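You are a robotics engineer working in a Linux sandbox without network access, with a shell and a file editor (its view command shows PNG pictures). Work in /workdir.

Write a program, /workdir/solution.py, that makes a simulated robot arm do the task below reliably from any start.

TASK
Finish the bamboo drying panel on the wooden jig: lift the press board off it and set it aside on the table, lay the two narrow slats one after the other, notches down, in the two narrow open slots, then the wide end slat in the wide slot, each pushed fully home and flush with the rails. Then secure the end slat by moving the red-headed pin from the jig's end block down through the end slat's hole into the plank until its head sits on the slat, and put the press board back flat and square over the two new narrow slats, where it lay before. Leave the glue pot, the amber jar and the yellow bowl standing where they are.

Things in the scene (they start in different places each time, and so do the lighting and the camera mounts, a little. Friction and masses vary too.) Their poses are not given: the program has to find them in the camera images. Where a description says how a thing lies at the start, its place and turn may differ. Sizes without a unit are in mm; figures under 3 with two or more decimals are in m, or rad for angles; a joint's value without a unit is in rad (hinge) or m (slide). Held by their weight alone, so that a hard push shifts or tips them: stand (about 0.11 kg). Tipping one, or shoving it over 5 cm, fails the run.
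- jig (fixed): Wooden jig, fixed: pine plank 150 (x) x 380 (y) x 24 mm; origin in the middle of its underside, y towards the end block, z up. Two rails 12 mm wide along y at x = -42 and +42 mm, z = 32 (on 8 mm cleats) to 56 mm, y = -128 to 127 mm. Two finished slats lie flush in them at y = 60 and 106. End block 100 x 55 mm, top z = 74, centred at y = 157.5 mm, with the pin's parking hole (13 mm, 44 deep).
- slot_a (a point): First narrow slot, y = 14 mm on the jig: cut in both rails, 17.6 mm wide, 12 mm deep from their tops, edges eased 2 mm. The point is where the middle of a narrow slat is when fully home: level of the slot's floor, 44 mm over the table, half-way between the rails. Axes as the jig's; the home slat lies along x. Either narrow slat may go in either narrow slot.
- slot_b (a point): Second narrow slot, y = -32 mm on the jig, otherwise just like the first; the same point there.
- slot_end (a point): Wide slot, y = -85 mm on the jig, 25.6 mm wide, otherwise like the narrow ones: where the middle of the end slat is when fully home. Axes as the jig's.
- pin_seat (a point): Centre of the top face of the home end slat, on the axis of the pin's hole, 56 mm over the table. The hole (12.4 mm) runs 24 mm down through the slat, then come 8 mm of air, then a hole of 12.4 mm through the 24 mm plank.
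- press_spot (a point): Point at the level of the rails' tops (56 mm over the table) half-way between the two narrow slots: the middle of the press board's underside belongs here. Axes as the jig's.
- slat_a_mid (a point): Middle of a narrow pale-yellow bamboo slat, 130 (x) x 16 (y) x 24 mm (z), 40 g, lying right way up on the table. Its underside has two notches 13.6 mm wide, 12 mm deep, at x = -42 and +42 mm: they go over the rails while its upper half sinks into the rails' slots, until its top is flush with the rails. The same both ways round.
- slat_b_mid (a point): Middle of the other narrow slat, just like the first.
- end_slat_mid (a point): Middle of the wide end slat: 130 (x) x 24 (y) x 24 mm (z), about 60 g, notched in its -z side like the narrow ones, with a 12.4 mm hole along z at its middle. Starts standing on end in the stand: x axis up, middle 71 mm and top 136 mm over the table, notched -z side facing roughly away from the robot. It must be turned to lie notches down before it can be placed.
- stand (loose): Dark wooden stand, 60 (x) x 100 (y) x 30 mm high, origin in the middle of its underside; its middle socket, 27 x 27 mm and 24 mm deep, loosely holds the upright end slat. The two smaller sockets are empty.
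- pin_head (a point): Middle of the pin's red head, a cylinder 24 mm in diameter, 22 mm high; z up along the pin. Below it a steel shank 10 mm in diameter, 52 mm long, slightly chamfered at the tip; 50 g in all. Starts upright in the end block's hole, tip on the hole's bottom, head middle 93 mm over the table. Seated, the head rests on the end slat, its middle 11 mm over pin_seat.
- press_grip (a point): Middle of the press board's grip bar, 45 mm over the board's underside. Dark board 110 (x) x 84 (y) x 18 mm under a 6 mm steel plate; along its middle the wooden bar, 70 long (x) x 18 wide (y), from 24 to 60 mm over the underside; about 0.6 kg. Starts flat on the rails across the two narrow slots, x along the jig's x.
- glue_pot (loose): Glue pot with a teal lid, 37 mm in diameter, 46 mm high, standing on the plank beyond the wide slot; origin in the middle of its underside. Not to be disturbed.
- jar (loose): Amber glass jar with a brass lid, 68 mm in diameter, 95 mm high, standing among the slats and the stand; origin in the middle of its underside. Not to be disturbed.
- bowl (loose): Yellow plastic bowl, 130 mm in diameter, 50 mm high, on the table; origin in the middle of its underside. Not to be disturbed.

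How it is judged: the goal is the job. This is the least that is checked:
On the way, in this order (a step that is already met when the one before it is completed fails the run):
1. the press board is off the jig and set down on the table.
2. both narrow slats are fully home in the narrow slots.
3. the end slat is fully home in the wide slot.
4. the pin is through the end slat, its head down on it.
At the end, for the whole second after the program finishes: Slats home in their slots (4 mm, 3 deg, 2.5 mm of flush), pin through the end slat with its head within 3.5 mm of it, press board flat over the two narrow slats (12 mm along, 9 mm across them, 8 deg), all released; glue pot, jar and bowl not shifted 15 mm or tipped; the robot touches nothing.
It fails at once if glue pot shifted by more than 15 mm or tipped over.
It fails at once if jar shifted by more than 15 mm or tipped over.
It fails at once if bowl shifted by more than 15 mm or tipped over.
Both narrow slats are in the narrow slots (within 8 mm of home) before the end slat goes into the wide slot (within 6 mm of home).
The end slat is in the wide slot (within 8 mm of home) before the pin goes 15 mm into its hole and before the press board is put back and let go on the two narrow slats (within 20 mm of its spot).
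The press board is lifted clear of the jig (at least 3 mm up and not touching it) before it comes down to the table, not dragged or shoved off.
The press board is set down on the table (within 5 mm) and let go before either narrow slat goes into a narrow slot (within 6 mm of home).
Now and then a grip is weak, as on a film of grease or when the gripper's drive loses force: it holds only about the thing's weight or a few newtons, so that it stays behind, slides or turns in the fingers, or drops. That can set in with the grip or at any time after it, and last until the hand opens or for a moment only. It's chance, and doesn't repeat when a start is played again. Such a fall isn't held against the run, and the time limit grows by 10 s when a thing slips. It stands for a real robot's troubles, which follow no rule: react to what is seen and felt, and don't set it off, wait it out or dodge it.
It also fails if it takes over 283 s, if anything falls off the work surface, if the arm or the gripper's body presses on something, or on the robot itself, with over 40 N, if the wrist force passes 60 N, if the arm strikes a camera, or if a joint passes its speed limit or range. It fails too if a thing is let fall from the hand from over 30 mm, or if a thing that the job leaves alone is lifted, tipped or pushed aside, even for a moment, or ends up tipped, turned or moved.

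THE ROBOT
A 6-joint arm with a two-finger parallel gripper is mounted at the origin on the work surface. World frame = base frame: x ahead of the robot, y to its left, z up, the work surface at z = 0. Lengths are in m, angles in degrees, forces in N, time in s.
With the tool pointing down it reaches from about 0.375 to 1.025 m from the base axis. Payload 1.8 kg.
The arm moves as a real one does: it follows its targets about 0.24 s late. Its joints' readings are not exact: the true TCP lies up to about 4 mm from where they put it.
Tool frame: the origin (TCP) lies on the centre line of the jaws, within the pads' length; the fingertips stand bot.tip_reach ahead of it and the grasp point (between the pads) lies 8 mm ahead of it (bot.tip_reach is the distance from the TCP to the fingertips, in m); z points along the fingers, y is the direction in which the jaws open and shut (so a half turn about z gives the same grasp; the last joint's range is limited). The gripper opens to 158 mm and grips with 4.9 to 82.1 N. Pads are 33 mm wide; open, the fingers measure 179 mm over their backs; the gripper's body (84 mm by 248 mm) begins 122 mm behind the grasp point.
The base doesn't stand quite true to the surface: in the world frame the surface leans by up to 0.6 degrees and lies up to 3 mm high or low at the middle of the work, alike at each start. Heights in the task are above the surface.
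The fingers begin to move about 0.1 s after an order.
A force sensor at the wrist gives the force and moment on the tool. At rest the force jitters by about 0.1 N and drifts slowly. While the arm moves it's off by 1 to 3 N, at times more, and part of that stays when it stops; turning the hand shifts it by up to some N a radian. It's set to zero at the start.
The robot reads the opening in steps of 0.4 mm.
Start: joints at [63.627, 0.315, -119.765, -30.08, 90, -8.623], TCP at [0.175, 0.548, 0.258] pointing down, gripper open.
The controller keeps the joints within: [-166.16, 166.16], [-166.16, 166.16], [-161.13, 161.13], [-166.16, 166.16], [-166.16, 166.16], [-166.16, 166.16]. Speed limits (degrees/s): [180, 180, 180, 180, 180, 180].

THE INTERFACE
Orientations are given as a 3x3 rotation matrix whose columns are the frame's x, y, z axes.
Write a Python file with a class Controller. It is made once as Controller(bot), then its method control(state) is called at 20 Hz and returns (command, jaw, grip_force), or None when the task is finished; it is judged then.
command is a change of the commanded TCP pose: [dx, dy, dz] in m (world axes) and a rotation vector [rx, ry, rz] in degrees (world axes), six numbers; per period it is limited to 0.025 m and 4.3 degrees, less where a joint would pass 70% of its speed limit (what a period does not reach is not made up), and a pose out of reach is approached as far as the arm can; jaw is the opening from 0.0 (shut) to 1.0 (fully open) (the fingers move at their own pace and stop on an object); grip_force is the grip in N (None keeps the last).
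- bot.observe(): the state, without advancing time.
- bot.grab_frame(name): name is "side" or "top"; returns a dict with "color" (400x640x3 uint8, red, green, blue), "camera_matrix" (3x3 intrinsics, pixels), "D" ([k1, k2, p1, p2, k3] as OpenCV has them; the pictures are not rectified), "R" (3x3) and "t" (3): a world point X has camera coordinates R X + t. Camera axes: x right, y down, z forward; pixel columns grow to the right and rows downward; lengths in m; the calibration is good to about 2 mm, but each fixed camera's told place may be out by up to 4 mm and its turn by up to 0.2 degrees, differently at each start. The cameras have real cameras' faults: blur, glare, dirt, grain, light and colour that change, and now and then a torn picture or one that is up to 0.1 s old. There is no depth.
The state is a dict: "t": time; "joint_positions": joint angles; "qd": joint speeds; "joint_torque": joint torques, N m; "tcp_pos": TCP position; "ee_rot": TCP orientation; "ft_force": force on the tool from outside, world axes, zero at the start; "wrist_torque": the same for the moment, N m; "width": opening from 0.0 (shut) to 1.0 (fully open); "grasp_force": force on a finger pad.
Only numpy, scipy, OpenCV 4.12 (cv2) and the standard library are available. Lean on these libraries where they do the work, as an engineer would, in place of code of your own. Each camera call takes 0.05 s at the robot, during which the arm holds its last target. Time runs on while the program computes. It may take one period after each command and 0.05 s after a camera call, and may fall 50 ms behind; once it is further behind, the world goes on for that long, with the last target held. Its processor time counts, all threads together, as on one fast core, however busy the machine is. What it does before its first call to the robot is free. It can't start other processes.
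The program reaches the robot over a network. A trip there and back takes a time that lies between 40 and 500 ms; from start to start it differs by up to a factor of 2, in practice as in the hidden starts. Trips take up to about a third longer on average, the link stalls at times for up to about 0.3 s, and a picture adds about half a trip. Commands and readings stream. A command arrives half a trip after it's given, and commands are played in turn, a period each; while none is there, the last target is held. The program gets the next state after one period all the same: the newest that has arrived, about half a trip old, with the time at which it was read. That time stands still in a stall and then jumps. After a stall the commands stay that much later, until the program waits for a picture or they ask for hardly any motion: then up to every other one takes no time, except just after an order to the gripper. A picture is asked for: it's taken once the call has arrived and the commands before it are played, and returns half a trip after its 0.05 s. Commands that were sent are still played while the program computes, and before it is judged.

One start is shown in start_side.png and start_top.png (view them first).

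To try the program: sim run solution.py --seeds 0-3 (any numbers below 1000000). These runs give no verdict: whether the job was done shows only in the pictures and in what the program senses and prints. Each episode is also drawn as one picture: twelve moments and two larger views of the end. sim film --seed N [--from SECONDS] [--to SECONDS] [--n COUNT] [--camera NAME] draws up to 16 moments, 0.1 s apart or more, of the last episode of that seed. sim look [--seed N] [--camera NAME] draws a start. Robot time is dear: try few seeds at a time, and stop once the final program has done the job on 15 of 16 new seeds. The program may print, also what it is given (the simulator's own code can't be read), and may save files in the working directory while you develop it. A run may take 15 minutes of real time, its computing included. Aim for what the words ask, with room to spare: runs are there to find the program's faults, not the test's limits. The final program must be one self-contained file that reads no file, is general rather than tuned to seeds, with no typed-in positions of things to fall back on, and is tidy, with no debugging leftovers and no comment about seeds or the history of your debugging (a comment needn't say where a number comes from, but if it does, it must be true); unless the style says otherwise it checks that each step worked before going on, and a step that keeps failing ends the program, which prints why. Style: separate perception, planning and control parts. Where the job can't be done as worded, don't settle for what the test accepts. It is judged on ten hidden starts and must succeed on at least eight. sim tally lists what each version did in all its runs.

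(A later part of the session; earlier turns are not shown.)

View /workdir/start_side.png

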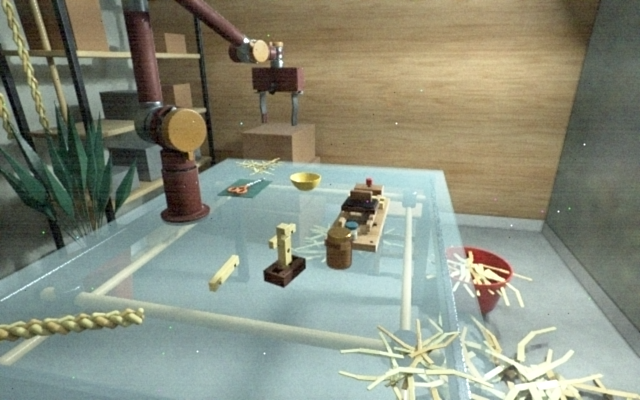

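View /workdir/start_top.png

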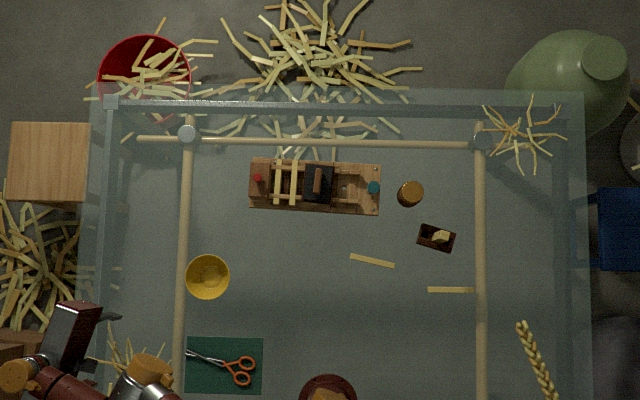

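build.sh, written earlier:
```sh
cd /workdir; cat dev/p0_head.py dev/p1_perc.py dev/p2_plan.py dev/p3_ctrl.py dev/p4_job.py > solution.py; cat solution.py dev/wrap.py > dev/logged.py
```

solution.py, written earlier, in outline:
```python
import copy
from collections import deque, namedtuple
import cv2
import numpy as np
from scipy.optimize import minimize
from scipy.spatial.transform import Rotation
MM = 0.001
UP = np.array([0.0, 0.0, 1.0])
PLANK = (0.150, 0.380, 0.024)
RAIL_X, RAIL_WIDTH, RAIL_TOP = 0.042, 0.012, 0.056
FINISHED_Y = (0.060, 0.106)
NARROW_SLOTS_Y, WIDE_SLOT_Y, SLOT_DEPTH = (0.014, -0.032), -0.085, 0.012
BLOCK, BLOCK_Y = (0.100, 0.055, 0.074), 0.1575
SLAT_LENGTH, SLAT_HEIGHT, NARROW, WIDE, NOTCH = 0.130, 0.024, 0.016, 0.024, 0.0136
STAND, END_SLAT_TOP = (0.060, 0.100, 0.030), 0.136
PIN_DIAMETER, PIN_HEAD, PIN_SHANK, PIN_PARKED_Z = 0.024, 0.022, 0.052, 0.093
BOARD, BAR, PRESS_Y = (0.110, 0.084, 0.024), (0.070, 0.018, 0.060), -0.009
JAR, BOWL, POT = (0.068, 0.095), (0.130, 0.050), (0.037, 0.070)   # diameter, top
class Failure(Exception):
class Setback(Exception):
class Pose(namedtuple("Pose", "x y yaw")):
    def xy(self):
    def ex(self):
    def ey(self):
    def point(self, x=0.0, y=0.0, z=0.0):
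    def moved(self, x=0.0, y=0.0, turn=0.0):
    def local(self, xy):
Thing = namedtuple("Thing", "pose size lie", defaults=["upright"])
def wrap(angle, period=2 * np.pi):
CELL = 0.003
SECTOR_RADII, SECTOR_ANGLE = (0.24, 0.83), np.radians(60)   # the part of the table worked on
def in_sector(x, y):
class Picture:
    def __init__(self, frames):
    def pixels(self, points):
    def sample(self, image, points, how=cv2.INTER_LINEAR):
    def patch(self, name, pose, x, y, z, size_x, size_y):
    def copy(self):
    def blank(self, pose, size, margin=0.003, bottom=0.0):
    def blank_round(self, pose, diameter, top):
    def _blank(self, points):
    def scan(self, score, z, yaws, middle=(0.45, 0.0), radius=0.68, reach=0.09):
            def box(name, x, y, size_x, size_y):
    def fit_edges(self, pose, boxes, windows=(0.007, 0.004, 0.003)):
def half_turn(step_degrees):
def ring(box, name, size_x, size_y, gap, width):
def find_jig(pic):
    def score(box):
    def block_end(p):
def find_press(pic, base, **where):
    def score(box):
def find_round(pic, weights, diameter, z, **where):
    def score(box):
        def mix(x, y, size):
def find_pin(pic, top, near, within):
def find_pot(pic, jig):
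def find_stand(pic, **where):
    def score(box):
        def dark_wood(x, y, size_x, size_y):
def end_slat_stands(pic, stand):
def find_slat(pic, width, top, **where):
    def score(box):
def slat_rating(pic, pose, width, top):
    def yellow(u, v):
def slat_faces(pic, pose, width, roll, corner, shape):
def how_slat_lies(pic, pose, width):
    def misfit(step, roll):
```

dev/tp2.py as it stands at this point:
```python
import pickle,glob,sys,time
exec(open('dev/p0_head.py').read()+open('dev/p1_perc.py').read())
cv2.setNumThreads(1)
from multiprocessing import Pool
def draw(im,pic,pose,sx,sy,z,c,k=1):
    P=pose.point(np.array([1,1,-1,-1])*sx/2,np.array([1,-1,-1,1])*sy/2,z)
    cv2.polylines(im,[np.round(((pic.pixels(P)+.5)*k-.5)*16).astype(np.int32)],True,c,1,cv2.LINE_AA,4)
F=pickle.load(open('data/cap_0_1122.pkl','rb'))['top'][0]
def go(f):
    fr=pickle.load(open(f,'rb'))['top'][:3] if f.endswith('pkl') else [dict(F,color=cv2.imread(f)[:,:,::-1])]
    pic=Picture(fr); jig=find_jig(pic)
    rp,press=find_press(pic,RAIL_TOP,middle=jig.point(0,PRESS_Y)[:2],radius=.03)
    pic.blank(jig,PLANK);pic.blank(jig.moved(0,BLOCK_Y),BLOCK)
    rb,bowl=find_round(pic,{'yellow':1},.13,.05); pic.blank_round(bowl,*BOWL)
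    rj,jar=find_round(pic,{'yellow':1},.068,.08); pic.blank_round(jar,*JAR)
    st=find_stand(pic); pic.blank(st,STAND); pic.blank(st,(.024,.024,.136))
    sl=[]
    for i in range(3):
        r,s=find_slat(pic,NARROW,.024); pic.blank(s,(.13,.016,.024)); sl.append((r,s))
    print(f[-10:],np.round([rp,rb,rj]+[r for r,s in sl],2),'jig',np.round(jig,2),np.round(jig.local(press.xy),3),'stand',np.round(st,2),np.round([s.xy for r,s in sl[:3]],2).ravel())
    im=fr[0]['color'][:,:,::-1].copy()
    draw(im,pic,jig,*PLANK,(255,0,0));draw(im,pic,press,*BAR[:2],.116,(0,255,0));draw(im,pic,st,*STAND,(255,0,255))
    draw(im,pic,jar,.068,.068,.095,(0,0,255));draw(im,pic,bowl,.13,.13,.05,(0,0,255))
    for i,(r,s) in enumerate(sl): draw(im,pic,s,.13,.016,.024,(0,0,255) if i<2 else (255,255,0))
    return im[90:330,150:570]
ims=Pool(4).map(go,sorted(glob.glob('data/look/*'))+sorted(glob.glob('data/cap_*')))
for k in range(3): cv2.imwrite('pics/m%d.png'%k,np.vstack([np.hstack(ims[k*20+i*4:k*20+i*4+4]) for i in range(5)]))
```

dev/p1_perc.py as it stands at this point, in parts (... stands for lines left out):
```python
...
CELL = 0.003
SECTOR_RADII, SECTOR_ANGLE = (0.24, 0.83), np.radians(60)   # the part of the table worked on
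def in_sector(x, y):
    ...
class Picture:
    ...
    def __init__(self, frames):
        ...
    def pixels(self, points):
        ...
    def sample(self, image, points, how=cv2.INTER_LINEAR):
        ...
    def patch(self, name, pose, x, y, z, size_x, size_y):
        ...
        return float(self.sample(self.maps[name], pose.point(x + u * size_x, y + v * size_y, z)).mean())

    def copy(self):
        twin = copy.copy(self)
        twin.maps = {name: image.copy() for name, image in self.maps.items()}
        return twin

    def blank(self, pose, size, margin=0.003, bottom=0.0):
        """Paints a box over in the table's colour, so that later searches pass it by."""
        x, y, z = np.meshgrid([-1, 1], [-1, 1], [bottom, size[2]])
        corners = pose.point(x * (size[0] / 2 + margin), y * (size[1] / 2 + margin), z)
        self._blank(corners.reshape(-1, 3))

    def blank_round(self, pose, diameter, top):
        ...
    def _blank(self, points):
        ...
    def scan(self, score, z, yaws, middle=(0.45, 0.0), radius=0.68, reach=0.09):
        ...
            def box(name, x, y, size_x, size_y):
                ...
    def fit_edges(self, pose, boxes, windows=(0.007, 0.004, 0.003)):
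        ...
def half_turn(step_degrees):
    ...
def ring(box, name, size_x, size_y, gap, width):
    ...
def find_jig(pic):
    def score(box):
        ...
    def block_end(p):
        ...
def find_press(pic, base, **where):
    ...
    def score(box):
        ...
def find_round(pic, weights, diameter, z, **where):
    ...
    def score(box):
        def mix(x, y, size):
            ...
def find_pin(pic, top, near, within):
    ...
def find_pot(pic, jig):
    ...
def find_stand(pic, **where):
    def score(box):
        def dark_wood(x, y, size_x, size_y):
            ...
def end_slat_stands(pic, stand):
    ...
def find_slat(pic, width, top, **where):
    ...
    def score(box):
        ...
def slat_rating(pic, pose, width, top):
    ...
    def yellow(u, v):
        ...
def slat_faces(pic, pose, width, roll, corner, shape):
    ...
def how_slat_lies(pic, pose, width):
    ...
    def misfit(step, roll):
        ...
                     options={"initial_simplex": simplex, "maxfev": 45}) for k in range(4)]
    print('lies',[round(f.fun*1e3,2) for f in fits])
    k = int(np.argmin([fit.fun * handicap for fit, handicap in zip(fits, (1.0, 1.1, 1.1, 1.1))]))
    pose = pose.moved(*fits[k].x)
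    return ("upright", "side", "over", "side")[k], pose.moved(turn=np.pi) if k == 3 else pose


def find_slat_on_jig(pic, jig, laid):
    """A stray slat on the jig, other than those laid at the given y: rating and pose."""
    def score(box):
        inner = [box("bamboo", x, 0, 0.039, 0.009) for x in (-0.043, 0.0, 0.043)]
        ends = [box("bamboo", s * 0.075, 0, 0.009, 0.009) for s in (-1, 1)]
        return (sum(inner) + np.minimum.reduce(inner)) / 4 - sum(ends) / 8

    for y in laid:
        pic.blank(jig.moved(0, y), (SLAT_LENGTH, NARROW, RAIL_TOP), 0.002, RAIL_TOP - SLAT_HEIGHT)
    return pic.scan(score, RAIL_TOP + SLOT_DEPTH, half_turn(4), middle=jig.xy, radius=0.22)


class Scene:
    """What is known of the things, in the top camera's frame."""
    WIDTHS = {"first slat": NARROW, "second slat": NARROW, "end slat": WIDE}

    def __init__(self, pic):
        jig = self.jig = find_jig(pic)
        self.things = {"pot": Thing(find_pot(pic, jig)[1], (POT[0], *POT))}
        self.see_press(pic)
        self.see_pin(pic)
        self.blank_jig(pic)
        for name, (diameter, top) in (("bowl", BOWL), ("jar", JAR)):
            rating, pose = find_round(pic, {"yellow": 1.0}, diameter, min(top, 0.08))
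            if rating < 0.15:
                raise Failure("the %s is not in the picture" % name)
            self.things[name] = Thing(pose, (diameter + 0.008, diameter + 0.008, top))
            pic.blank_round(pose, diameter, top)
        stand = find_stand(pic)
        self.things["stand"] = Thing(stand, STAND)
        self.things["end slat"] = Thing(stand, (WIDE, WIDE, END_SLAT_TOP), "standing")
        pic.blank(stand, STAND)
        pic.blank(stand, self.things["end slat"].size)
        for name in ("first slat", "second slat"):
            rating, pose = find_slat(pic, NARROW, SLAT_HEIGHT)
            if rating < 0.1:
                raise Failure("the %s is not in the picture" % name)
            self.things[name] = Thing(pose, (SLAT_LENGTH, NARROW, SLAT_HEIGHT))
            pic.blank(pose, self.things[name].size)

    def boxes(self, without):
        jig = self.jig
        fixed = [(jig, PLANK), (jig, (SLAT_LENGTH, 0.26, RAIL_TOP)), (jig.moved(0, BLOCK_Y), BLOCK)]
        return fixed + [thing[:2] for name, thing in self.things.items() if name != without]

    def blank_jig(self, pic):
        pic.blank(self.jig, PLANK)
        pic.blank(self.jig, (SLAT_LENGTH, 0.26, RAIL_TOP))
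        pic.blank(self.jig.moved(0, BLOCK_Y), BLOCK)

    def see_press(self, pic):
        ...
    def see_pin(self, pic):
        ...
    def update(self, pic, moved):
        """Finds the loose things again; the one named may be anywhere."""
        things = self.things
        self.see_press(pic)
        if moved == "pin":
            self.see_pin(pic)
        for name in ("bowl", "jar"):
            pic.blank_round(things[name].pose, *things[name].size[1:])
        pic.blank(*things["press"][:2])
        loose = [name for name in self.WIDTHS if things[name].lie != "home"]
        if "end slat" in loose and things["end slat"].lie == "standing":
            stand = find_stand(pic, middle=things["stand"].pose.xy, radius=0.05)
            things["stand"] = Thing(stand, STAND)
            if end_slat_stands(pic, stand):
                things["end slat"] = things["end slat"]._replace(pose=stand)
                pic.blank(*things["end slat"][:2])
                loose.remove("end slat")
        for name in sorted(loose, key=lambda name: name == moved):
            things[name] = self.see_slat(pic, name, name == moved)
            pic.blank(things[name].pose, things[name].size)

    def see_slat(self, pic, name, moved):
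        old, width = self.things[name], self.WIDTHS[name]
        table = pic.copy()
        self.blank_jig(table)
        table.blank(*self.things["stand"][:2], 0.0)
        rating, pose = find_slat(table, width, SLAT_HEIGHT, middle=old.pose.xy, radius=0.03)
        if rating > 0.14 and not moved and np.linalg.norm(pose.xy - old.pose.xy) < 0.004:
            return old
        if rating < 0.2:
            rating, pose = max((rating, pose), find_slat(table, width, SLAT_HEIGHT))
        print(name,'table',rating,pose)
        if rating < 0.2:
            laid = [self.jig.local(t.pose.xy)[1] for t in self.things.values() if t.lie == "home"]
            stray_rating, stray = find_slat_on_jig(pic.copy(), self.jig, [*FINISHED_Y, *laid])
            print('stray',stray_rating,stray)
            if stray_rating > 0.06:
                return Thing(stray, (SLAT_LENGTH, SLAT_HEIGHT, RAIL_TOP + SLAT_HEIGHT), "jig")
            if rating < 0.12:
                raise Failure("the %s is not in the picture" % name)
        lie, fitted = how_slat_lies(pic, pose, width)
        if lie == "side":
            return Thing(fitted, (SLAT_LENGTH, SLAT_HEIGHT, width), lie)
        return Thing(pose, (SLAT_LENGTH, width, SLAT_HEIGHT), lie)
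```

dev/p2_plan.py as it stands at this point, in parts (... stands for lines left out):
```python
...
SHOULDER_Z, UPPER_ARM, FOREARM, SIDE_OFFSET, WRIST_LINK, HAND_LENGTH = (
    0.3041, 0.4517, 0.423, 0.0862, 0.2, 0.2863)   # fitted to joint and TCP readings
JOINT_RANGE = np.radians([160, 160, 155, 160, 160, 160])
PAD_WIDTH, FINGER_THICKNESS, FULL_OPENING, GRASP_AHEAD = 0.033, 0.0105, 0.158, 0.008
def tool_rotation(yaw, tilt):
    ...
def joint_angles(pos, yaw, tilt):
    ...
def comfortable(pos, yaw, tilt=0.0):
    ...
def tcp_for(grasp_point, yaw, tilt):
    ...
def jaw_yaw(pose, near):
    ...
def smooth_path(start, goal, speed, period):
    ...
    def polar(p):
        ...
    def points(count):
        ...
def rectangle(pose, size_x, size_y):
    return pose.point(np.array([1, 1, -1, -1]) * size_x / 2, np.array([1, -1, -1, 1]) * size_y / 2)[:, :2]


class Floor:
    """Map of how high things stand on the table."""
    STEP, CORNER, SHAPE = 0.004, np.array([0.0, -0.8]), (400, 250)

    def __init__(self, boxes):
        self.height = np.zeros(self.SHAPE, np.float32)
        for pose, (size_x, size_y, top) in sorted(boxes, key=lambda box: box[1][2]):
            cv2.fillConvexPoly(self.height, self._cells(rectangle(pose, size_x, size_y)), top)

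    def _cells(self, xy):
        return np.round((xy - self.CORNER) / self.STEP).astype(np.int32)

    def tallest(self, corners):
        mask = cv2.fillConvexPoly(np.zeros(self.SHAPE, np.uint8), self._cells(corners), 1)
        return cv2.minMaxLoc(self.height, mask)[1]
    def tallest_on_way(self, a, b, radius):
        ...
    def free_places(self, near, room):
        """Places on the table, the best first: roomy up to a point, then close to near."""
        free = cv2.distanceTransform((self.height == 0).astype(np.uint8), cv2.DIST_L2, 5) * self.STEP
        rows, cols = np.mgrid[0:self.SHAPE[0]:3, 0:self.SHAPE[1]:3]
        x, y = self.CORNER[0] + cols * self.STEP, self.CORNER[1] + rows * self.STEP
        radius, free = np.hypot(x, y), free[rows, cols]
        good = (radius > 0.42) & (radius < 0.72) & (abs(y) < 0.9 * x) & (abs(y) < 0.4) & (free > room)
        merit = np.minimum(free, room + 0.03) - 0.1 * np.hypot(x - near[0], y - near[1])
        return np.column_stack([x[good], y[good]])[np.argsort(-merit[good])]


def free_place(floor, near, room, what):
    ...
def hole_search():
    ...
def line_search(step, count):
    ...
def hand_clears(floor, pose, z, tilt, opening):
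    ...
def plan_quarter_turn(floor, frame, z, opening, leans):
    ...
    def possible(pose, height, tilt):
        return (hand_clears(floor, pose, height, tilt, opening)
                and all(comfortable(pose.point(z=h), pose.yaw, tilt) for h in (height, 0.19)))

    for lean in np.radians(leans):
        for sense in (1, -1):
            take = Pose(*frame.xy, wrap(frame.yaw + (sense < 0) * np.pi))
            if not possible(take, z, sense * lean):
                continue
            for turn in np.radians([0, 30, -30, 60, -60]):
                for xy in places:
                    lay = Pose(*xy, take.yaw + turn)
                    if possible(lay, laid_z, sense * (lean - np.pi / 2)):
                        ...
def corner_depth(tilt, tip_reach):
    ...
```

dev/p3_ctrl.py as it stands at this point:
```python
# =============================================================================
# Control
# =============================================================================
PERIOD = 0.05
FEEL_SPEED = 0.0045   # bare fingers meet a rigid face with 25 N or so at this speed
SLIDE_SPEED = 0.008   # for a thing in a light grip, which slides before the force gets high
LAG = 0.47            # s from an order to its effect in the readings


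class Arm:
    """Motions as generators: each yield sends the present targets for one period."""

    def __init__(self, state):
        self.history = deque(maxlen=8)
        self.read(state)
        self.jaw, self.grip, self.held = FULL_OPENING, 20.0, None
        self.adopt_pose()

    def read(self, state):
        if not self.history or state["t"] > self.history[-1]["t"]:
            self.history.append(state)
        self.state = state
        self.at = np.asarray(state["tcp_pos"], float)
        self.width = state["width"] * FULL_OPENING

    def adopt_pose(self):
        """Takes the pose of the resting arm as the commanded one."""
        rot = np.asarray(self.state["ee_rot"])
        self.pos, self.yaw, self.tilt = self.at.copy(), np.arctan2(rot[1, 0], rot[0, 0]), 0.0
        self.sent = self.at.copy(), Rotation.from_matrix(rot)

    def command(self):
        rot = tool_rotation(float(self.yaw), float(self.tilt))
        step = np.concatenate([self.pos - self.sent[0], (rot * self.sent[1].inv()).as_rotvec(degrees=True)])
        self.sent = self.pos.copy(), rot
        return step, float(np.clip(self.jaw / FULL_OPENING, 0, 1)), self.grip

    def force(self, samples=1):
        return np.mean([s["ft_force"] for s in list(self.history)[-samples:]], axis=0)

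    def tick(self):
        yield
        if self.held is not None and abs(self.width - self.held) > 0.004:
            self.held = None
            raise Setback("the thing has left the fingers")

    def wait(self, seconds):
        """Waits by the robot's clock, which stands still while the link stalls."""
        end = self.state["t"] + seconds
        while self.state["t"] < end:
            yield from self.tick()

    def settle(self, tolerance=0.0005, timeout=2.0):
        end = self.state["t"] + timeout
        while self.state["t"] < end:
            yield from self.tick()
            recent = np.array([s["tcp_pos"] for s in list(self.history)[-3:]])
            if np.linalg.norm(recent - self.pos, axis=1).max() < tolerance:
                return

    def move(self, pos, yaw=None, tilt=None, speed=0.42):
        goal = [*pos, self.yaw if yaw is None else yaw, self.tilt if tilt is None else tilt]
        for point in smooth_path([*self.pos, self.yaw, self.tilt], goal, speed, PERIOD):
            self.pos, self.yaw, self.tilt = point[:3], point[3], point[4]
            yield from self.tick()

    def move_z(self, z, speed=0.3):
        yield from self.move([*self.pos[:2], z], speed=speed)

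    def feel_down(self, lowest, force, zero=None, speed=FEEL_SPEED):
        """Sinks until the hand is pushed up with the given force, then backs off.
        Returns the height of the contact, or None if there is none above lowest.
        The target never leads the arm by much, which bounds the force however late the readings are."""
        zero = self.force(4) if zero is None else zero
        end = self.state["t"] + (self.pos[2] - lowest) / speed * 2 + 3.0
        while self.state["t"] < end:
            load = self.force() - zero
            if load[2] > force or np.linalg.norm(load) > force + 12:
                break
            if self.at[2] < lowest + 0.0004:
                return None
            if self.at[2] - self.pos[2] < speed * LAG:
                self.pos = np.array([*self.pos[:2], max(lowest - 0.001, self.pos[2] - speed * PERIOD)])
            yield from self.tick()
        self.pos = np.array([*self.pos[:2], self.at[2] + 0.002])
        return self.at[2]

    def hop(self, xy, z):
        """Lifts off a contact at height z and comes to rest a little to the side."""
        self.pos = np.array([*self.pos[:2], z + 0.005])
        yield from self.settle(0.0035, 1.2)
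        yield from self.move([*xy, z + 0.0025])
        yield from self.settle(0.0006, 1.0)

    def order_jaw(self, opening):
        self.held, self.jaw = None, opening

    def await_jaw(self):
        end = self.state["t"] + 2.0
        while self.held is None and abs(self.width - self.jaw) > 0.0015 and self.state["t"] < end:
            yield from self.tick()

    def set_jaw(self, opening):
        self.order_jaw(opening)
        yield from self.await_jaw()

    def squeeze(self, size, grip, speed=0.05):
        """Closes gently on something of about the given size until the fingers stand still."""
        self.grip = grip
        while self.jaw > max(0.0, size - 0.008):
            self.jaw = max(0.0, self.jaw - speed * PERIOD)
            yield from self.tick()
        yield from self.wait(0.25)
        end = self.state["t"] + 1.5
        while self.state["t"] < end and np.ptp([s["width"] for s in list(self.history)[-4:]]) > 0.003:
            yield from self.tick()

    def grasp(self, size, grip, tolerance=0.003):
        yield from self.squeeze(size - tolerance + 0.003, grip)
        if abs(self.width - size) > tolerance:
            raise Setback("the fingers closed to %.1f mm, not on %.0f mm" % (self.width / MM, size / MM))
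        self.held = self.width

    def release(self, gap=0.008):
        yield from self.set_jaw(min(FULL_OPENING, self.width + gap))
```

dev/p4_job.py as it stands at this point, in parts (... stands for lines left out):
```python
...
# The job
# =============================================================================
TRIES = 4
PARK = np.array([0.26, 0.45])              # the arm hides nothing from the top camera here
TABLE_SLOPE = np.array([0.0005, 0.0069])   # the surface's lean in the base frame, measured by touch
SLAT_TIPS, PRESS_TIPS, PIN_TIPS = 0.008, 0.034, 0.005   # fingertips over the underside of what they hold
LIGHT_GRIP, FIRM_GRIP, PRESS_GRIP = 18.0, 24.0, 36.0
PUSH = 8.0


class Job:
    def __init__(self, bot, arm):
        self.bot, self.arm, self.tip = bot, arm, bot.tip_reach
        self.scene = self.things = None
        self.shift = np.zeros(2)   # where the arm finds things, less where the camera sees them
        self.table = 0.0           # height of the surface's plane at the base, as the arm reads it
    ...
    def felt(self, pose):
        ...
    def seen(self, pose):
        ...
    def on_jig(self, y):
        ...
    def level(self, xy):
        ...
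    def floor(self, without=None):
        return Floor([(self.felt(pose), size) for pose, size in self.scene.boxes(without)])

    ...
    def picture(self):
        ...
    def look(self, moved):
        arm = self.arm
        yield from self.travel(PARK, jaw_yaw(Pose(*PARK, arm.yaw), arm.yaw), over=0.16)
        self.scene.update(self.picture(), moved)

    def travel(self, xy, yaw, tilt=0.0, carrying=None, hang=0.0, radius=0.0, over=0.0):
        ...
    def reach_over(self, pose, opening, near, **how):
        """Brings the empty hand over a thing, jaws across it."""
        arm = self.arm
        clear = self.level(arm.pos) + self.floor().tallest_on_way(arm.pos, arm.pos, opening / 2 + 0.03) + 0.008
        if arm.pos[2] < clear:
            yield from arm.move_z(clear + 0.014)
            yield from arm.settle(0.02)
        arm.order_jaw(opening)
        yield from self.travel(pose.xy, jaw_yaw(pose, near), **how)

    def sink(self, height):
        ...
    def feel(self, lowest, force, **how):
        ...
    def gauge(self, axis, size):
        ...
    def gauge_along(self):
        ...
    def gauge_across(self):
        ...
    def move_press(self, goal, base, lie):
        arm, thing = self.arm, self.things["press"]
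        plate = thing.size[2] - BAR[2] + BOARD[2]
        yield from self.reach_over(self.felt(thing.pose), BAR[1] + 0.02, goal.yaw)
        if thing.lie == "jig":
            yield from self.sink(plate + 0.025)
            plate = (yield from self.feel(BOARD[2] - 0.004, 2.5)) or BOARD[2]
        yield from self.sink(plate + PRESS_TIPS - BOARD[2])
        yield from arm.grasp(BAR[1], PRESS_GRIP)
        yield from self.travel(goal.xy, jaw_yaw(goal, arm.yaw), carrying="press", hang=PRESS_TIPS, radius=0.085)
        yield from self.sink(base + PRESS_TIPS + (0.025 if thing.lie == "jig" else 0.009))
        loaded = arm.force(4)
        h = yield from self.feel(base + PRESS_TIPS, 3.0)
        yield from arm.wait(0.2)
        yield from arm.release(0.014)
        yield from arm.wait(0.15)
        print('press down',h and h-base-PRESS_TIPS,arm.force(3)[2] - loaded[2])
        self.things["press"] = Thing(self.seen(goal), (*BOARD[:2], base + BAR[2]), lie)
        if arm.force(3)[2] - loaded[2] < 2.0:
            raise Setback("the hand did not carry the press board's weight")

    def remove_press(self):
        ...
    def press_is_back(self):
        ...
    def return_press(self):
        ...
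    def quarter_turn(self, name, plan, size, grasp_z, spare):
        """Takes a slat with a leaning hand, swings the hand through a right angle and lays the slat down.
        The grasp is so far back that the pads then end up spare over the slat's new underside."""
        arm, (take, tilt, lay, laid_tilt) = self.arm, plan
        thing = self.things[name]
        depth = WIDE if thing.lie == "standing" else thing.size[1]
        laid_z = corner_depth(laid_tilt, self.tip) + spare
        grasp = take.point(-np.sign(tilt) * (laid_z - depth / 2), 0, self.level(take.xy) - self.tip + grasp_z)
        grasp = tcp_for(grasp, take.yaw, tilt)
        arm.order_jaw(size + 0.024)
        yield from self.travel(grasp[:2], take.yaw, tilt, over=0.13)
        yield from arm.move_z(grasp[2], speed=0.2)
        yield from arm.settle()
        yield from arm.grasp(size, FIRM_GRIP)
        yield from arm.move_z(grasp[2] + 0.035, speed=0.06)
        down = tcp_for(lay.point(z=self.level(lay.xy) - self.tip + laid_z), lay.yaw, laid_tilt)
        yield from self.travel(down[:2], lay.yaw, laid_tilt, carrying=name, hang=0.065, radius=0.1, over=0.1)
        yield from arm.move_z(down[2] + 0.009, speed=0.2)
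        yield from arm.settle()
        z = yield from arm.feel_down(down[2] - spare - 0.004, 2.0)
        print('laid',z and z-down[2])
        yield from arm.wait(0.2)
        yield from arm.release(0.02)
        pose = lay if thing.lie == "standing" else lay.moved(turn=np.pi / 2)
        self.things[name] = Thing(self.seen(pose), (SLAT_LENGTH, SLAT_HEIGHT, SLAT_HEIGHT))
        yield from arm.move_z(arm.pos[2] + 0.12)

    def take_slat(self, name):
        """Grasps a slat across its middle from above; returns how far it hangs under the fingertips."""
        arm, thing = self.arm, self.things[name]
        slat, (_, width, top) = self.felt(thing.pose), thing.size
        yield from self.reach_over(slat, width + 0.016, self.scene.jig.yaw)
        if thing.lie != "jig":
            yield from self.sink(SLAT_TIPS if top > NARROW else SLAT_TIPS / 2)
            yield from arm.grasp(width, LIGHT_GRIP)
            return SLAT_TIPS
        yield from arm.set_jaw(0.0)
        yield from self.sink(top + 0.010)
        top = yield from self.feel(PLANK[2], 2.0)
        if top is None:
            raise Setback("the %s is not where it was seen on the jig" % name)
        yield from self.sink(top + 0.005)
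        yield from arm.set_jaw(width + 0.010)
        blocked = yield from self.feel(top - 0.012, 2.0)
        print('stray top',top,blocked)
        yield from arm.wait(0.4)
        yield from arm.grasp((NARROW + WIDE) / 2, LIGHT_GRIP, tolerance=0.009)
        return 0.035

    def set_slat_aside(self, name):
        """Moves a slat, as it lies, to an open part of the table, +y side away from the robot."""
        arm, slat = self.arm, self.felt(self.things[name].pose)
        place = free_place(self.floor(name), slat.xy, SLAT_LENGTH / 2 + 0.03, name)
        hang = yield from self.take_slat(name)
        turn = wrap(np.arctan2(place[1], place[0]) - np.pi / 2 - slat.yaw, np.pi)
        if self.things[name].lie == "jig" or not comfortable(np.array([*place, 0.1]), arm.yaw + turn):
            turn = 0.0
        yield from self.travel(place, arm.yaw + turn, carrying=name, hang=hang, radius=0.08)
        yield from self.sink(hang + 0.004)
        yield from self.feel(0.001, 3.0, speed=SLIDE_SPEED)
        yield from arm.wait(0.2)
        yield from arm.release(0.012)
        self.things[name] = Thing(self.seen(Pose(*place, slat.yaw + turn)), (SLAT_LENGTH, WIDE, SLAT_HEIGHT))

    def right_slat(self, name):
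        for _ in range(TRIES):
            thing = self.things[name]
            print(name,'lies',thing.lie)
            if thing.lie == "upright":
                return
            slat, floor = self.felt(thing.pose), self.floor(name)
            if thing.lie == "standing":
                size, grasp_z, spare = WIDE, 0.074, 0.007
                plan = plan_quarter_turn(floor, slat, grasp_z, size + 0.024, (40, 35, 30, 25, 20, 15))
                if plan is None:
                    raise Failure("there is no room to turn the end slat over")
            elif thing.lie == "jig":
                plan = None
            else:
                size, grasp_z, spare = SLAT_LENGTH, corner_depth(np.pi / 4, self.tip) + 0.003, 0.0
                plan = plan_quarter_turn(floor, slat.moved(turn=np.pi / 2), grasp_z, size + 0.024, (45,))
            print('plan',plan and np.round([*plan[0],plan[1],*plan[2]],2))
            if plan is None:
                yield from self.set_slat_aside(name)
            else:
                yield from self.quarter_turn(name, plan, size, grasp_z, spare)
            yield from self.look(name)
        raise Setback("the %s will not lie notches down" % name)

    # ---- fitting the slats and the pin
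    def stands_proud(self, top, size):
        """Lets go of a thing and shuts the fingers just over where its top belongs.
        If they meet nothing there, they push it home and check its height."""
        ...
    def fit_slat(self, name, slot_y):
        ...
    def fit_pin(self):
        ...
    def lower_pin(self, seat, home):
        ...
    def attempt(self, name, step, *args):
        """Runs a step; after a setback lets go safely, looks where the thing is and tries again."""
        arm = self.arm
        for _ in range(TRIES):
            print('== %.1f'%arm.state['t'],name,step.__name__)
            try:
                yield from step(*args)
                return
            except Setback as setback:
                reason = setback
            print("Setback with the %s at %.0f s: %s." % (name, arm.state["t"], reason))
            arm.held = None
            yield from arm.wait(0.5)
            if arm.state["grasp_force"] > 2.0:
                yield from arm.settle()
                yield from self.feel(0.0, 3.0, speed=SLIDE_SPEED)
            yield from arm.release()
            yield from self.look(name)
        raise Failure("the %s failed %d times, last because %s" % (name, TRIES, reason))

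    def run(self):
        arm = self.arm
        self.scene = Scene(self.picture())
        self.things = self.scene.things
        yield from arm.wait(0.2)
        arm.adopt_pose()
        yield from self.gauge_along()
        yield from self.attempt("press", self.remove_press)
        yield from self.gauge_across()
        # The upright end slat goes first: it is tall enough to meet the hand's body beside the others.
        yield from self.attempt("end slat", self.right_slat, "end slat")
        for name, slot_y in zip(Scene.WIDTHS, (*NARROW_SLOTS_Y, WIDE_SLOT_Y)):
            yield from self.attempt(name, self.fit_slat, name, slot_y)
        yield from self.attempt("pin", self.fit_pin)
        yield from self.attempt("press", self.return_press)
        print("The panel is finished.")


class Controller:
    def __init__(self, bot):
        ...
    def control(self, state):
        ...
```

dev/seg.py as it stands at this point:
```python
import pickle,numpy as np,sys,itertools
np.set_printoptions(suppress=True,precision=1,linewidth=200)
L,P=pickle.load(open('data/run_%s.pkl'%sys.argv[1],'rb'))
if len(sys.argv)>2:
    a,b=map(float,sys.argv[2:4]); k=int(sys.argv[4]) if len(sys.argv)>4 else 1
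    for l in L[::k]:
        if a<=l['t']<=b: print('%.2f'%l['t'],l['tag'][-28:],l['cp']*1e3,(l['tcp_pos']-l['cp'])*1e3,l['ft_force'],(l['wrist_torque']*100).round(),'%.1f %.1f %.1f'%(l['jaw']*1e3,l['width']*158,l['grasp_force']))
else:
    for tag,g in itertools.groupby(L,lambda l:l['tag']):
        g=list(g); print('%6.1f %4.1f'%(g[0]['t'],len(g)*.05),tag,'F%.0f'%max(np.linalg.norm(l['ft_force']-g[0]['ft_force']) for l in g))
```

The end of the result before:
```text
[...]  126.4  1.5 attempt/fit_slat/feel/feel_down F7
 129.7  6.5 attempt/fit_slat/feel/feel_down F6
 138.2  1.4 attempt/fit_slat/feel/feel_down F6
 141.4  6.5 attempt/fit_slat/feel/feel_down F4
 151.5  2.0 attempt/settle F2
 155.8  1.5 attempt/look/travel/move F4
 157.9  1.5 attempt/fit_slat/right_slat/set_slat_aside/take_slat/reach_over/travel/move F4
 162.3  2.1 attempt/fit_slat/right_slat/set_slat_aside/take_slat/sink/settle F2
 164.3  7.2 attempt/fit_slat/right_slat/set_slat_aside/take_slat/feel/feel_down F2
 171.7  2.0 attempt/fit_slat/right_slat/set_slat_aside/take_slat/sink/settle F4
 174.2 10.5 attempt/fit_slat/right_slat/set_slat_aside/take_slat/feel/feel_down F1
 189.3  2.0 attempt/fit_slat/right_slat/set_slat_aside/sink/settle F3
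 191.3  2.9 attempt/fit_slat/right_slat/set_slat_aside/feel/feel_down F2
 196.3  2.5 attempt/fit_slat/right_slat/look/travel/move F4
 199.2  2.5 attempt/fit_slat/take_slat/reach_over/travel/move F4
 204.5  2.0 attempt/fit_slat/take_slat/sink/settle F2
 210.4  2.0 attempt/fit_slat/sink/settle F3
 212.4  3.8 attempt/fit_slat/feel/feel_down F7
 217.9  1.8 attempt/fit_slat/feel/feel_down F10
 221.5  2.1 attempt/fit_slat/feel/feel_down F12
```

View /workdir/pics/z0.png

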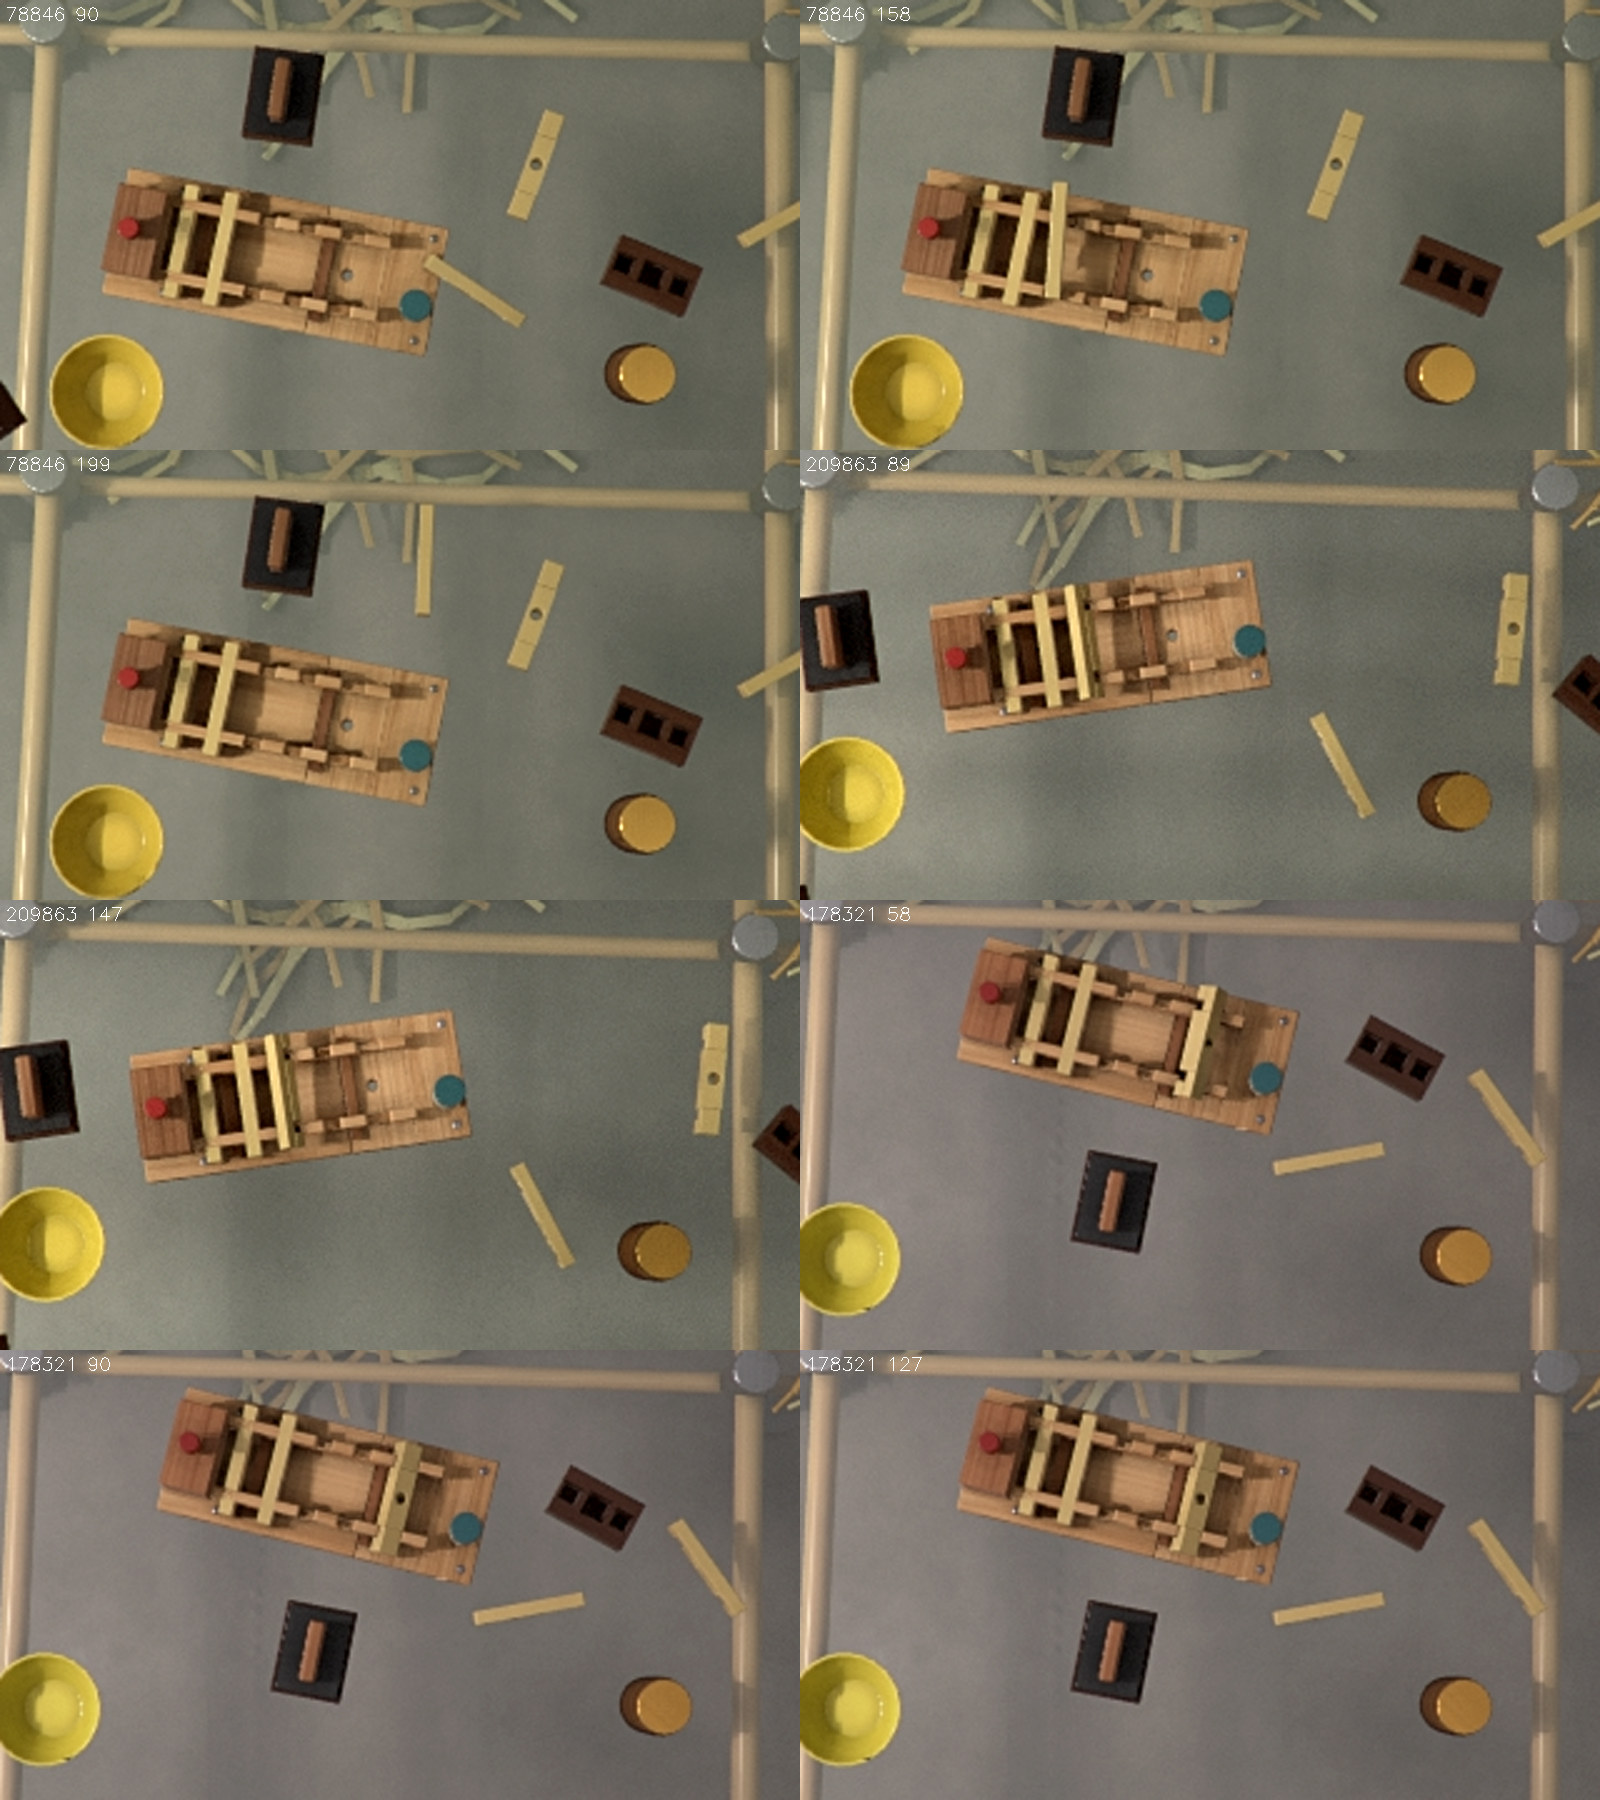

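```bash
cd /workdir; python3 - <<'E'
s=open('dev/p1_perc.py').read()
s=s.replace('''    def blank(self''','''    def changes(self, earlier):
        """A copy with everything painted over that looks as it did in an earlier picture."""
        twin = self.copy()
        same = abs(cv2.blur(self.colour - earlier.colour, (3, 3))).max(axis=2) < 0.09
        for name in ("yellow", "bamboo"):
            twin.maps[name][same] = 0.0
        return twin

    def blank(self''',1)
a=s.index("def find_slat_on_jig"); b=s.index("class Scene")
s=s[:a]+'''def find_stray_slat(pic, jig):
    """A slat that has come to rest on the jig or against something: rating and rough pose."""
    def score(box):
        inner = [box("bamboo", x, 0, 0.039, 0.015) for x in (-0.043, 0.0, 0.043)]
        ends = [box("bamboo", s * 0.075, 0, 0.009, 0.015) for s in (-1, 1)]
        return (sum(inner) + np.minimum.reduce(inner)) / 4 - sum(ends) / 8

    rating, pose = pic.scan(score, RAIL_TOP, half_turn(6))
    x, y = jig.local(pose.xy)
    z = RAIL_TOP + SLOT_DEPTH if abs(x) < 0.065 and abs(y) < 0.14 else PLANK[2] + SLOT_DEPTH
    return rating, pic.scan(score, z, pose.yaw + np.radians(np.arange(-8, 9, 2)), pose.xy, 0.015)[1]


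'''+s[b:]
a=s.index("    def see_slat")
s=s[:a]+'''    def see_slat(self, pic, name, moved):
        old, width = self.things[name], self.WIDTHS[name]
        table = pic.copy()
        self.blank_jig(table)
        table.blank(*self.things["stand"][:2], 0.0)
        rating, pose = find_slat(table, width, SLAT_HEIGHT, middle=old.pose.xy, radius=0.03)
        if rating > 0.12 and not moved and np.linalg.norm(pose.xy - old.pose.xy) < 0.004:
            return old
        if rating < 0.18:
            rating, pose = max((rating, pose), find_slat(table.changes(self.first), width, SLAT_HEIGHT))
        print(name,'table',round(rating,2),np.round(pose,3))
        if rating < 0.18:
            stray_rating, stray = find_stray_slat(pic.changes(self.first), self.jig)
            print('stray',stray_rating,np.round(stray,3))
            if stray_rating > 0.05 and (rating < 0.13 or np.linalg.norm(stray.xy - pose.xy) > 0.02):
                return Thing(stray, (SLAT_LENGTH, width, RAIL_TOP + SLAT_HEIGHT), "stray")
            if rating < 0.13:
                raise Failure("the %s is not in the picture" % name)
        lie, fitted = how_slat_lies(pic, pose, width)
        if lie == "side":
            return Thing(fitted, (SLAT_LENGTH, SLAT_HEIGHT, width), lie)
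        return Thing(pose, (SLAT_LENGTH, width, SLAT_HEIGHT), lie)


'''
s=s.replace('''        loose = [name for''','''        for thing in things.values():
            if thing.lie == "home":
                pic.blank(thing.pose, thing.size, 0.002, RAIL_TOP - SLAT_HEIGHT)
        loose = [name for''')
s=s.replace('''        jig = self.jig = find_jig(pic)
''','''        self.first = pic
        jig = self.jig = find_jig(pic)
''')
s=s.replace("Thing(find_pot(pic, jig)[1], (POT[0], *POT))","Thing(find_pot(pic, jig)[1], (POT[0], *POT), \"round\")").replace("diameter + 0.008, top))","diameter + 0.008, top), \"round\")")
a=s.index("    def boxes"); b=s.index("    def blank_jig")
s=s[:a]+'''    def all_but(self, name):
        jig = self.jig
        fixed = [Thing(jig, PLANK), Thing(jig, (SLAT_LENGTH, 0.26, RAIL_TOP)), Thing(jig.moved(0, BLOCK_Y), BLOCK)]
        return fixed + [thing for other, thing in self.things.items() if other != name]

    def clutter(self, x, y):
        """How much slat-coloured stuff shows through the glass about the given places."""
        return self.first.sample(cv2.blur(abs(self.first.maps["yellow"]), (41, 41)), np.dstack([x, y, 0 * x]))

'''+s[b:]
open('dev/p1_perc.py','w').write(s)

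s=open('dev/p2_plan.py').read()
a=s.index("    def __init__(self, boxes)"); b=s.index("    def _cells")
s=s[:a]+'''    def __init__(self, things, clutter):
        self.height, self.clutter = np.zeros(self.SHAPE, np.float32), clutter
        for pose, (size_x, size_y, top), lie in sorted(things, key=lambda thing: thing.size[2]):
            if lie == "round":
                cv2.circle(self.height, self._cells(pose.xy).tolist(), round(size_x / 2 / self.STEP), top, -1)
            else:
                cv2.fillConvexPoly(self.height, self._cells(rectangle(pose, size_x, size_y)), top)

'''+s[b:]
s=s.replace("merit = np.minimum(free, room + 0.03) - 0.1 * np.hypot(x - near[0], y - near[1])","merit = np.minimum(free, room + 0.025) - 0.12 * np.hypot(x - near[0], y - near[1]) - 0.3 * self.clutter(x, y)")
s=s.replace("roomy up to a point, then close to near","roomy up to a point, plain, and close to near")
s=s.replace('''            for turn in np.radians([0, 30, -30, 60, -60]):
                for xy in places:
''','''            for xy in places:
                for turn in np.radians([0, 25, -25, 50, -50, 75, -75]):
''').replace("[:600:6]","[:900:6]")
open('dev/p2_plan.py','w').write(s)

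s=open('dev/p3_ctrl.py').read()
s=s.replace("abs(self.width - self.held) > 0.004:","self.width < self.held - 0.004:")
a=s.index("    def grasp("); b=s.index("    def release")
s=s[:a]+'''    def grasp(self, size, grip, excess=0.003):
        """Grips a thing; from then on every tick checks that it is still there."""
        yield from self.squeeze(size, grip)
        if not size - 0.003 < self.width < size + excess:
            raise Setback("the fingers closed to %.1f mm, not on %.0f mm" % (self.width / MM, size / MM))
        self.held = size

'''+s[b:]
s=s.replace('''    def settle(''','''    def start(self):
        """The arm sags for a moment when it is switched on."""
        while self.state["t"] < 1.0:
            yield
        yield from self.wait(0.1)
        self.adopt_pose()

    def settle(''')
open('dev/p3_ctrl.py','w').write(s)

s=open('dev/p4_job.py').read()
s=s.replace('''        yield from arm.wait(0.2)
        arm.adopt_pose()
''','''        yield from self.arm.start()
''').replace('''        arm = self.arm
        self.scene = Scene''','''        self.scene = Scene''')
s=s.replace("return Floor([(self.felt(pose), size) for pose, size in self.scene.boxes(without)])","things = [thing._replace(pose=self.felt(thing.pose)) for thing in self.scene.all_but(without)]\n        return Floor(things, self.scene.clutter)")
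a=s.index("    def take_slat"); b=s.index("    def right_slat")
s=s[:a]+'''    def take_slat(self, name):
        """Grasps a slat that lies flat on the table, across its middle."""
        slat, (_, width, top), _ = self.things[name]
        yield from self.reach_over(self.felt(slat), width + 0.016, self.scene.jig.yaw)
        yield from self.sink(top - SLAT_HEIGHT + SLAT_TIPS if top > NARROW else SLAT_TIPS / 2)
        yield from self.arm.grasp(width, LIGHT_GRIP)

    def take_stray(self, name):
        """Grasps a slat that may be tilted or rolled, feeling the way down beside it."""
        slat, width, floor = self.felt(self.things[name].pose), Scene.WIDTHS[name], self.floor(name)
        diagonal = np.hypot(width, SLAT_HEIGHT)
        yield from self.reach_over(slat, diagonal + 0.010, self.scene.jig.yaw)
        yield from self.sink(floor.tallest(rectangle(slat, SLAT_LENGTH, width)) + SLAT_HEIGHT + 0.002)
        lowest = max(0.003, floor.tallest(rectangle(slat, PAD_WIDTH, width)) - SLOT_DEPTH)
        h=yield from self.feel(lowest, 2.0, speed=0.006)
        print('stray feel',h,lowest)
        yield from self.arm.grasp(width, FIRM_GRIP, excess=diagonal - width + 0.003)

    def set_slat_aside(self, name, stray):
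        """Moves a slat, as it lies, to an open part of the table."""
        arm, slat = self.arm, self.felt(self.things[name].pose)
        place = free_place(self.floor(name), slat.xy, SLAT_LENGTH / 2 + 0.03, name)
        yield from (self.take_stray(name) if stray else self.take_slat(name))
        hang = 0.03 if stray else SLAT_TIPS
        turn = 0.0 if stray else wrap(np.arctan2(place[1], place[0]) - np.pi / 2 - slat.yaw, np.pi)
        if not comfortable(np.array([*place, 0.1]), arm.yaw + turn):
            turn = jaw_yaw(Pose(*place, arm.yaw + turn), 0.0) - arm.yaw
        yield from self.travel(place, arm.yaw + turn, carrying=name, hang=hang, radius=0.08)
        yield from self.sink(hang + 0.003)
        yield from self.feel(0.003, 3.0, speed=SLIDE_SPEED)
        yield from arm.release(0.012)
        self.things[name] = Thing(self.seen(Pose(*place, slat.yaw + turn)), (SLAT_LENGTH, WIDE, SLAT_HEIGHT))

'''+s[b:]
s=s.replace("top - SLAT_HEIGHT + SLAT_TIPS if top > NARROW else SLAT_TIPS / 2","SLAT_TIPS if top > NARROW else SLAT_TIPS / 2")
a=s.index("    def right_slat"); b=s.index("            yield from self.look(name)\n        raise Setback(\"the %s will not")
s=s[:a]+'''    def right_slat(self, name):
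        for _ in range(TRIES):
            thing, floor = self.things[name], self.floor(name)
            slat = self.felt(thing.pose)
            propped = thing.lie != "standing" and floor.tallest(rectangle(slat, SLAT_LENGTH - 0.006, 0.008)) > 0
            print(name,'lies',thing.lie,propped)
            if thing.lie == "stray" or propped:
                yield from self.set_slat_aside(name, stray=True)
            elif thing.lie == "upright":
                return
            elif thing.lie == "standing":
                plan = plan_quarter_turn(floor, slat, STANDING_GRASP_Z, WIDE + 0.024, (40, 35, 30, 25, 20, 15))
                if plan is None:
                    raise Failure("there is no room to turn the end slat over")
                yield from self.quarter_turn(name, plan, WIDE, STANDING_GRASP_Z, 0.007)
            else:
                # On its side or its back: take it by its ends and roll it.
                grasp_z = corner_depth(np.pi / 4, self.tip) + 0.003
                plan = plan_quarter_turn(floor, slat.moved(turn=np.pi / 2), grasp_z, SLAT_LENGTH + 0.024, (45,))
                if plan is None:
                    yield from self.set_slat_aside(name, stray=False)
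                else:
                    yield from self.quarter_turn(name, plan, SLAT_LENGTH, grasp_z, 0.0)
'''+s[b:]
s=s.replace("PUSH = 8.0\n","PUSH = 8.0\nSTANDING_GRASP_Z = 0.074\n")
s=s.replace("        thing = self.things[name]\n        depth","        print('plan',np.round([*plan[0],plan[1],*plan[2]],2))\n        thing = self.things[name]\n        depth")
open('dev/p4_job.py','w').write(s)
E
sh dev/build.sh; cat > dev/tl2.py <<'E'
import pickle,glob,sys,time
sys.path.insert(0,'.')
from solution import *
cv2.setNumThreads(1)
for key,name in (('78846','first slat'),('209863','first slat'),('178321','end slat')):
    L,P=pickle.load(open('data/run_%s.pkl'%key,'rb')); ts=sorted({t for t,n,f in P})
    G=[[f for t,n,f in P if t==t0 and n=='top'] for t0 in ts]
    sc=Scene(Picture(G[0]))
    for i,g in enumerate(G[1:5]):
        t=time.time(); sc.update(Picture(g),name if i else 'end slat'); print('  ',key,i+1,{n:t.lie for n,t in sc.things.items() if 'slat' in n},np.round(sc.jig.local(sc.things[name].pose.xy),3),round(time.time()-t,1))
        if i==0 and name!='end slat':
            p=Picture(g); p.blank(*sc.things['end slat'][:2]);p.blank(*sc.things['press'][:2]); print('false',find_stray_slat(p.changes(sc.first),sc.jig)[0])
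E
python3 dev/tl2.py | sed 's/np.float64//g'
```

```text
pin parked 0.55 [ 0.0005 -0.003 ]
pin hole 0.04 [ 0.0099 -0.0045]
stands 0.08459176247318585 0.39569689333438873 0.0
end slat table 0.28 [ 0.609 -0.147 -0.33 ]
lies [(7.97), (11.2), (8.29), (10.14)]
   78846 1 {'end slat': 'upright', 'first slat': 'upright', 'second slat': 'upright'} [-0.008 -0.291] 1.1
false 0.0896056592464447
first slat table 0.17 [ 0.457 -0.083  1.01 ]
stray 0.06196198984980583 [ 0.459 -0.081  1.012]
lies [(4.24), (11.62), (4.22), (10.85)]
   78846 2 {'end slat': 'upright', 'first slat': 'upright', 'second slat': 'upright'} [ 0.008 -0.237] 0.8
first slat table -0.0 [ 0.444 -0.086 -0.31 ]
stray 0.06261748820543289 [ 0.507  0.168 -0.035]
   78846 3 {'end slat': 'upright', 'first slat': 'stray', 'second slat': 'upright'} [0.016 0.019] 0.6
first slat table 0.25 [ 0.671 -0.016 -0.013]
lies [(11.65), (22.62), (11.99), (22.16)]
   78846 4 {'end slat': 'upright', 'first slat': 'upright', 'second slat': 'upright'} [ 0.207 -0.136] 0.6
pin parked 0.59 [-0.0005 -0.003 ]
pin hole 0.06 [ 0.0148 -0.0026]
stands 0.14098700818916163 0.3429843932390213 0.005354247055947781
end slat table 0.31 [ 0.598 -0.389 -0.093]
lies [(36.48), (42.14), (37.78), (38.47)]
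   209863 1 {'end slat': 'upright', 'first slat': 'upright', 'second slat': 'upright'} [-0.038 -0.327] 1.0
false 0.12366724014282227
first slat table 0.01 [ 0.257  0.439 -0.459]
stray 0.09570422768592834 [0.563 0.116 0.175]
   209863 2 {'end slat': 'upright', 'first slat': 'stray', 'second slat': 'upright'} [0.002 0.022] 0.6
first slat table 0.14 [ 0.607 -0.433 -0.028]
stray 0.10875523090362549 [0.566 0.117 0.175]
   209863 3 {'end slat': 'upright', 'first slat': 'stray', 'second slat': 'upright'} [0.005 0.022] 0.6
first slat table 0.07 [ 0.264  0.435 -0.272]
stray 0.14086689054965973 [0.156 0.246 1.431]
   209863 4 {'end slat': 'upright', 'first slat': 'stray', 'second slat': 'upright'} [-0.378  0.22 ] 0.7
pin parked 0.48 [-0.0023 -0.0036]
pin hole 0.04 [ 0.0166 -0.0056]
stands 0.07899822480976582 0.39978840947151184 0.0001202127241413109
end slat table 0.02 [ 0.596 -0.247 -1.6  ]
stray 0.11503361910581589 [ 0.606 -0.015 -0.244]
   178321 1 {'end slat': 'stray', 'first slat': 'upright', 'second slat': 'upright'} [ 0.007 -0.083] 1.0
end slat table 0.04 [0.16  0.237 0.468]
stray 0.13012973964214325 [ 0.598 -0.013 -0.244]
   178321 2 {'end slat': 'stray', 'first slat': 'upright', 'second slat': 'upright'} [-0.002 -0.082] 0.5
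end slat table 0.03 [0.16  0.241 0.565]
stray 0.13107021152973175 [ 0.598 -0.013 -0.244]
   178321 3 {'end slat': 'stray', 'first slat': 'upright', 'second slat': 'upright'} [-0.002 -0.083] 0.6
end slat table 0.03 [0.16  0.236 0.366]
stray 0.12663881480693817 [ 0.598 -0.013 -0.244]
   178321 4 {'end slat': 'stray', 'first slat': 'upright', 'second slat': 'upright'} [-0.002 -0.082] 0.5
```

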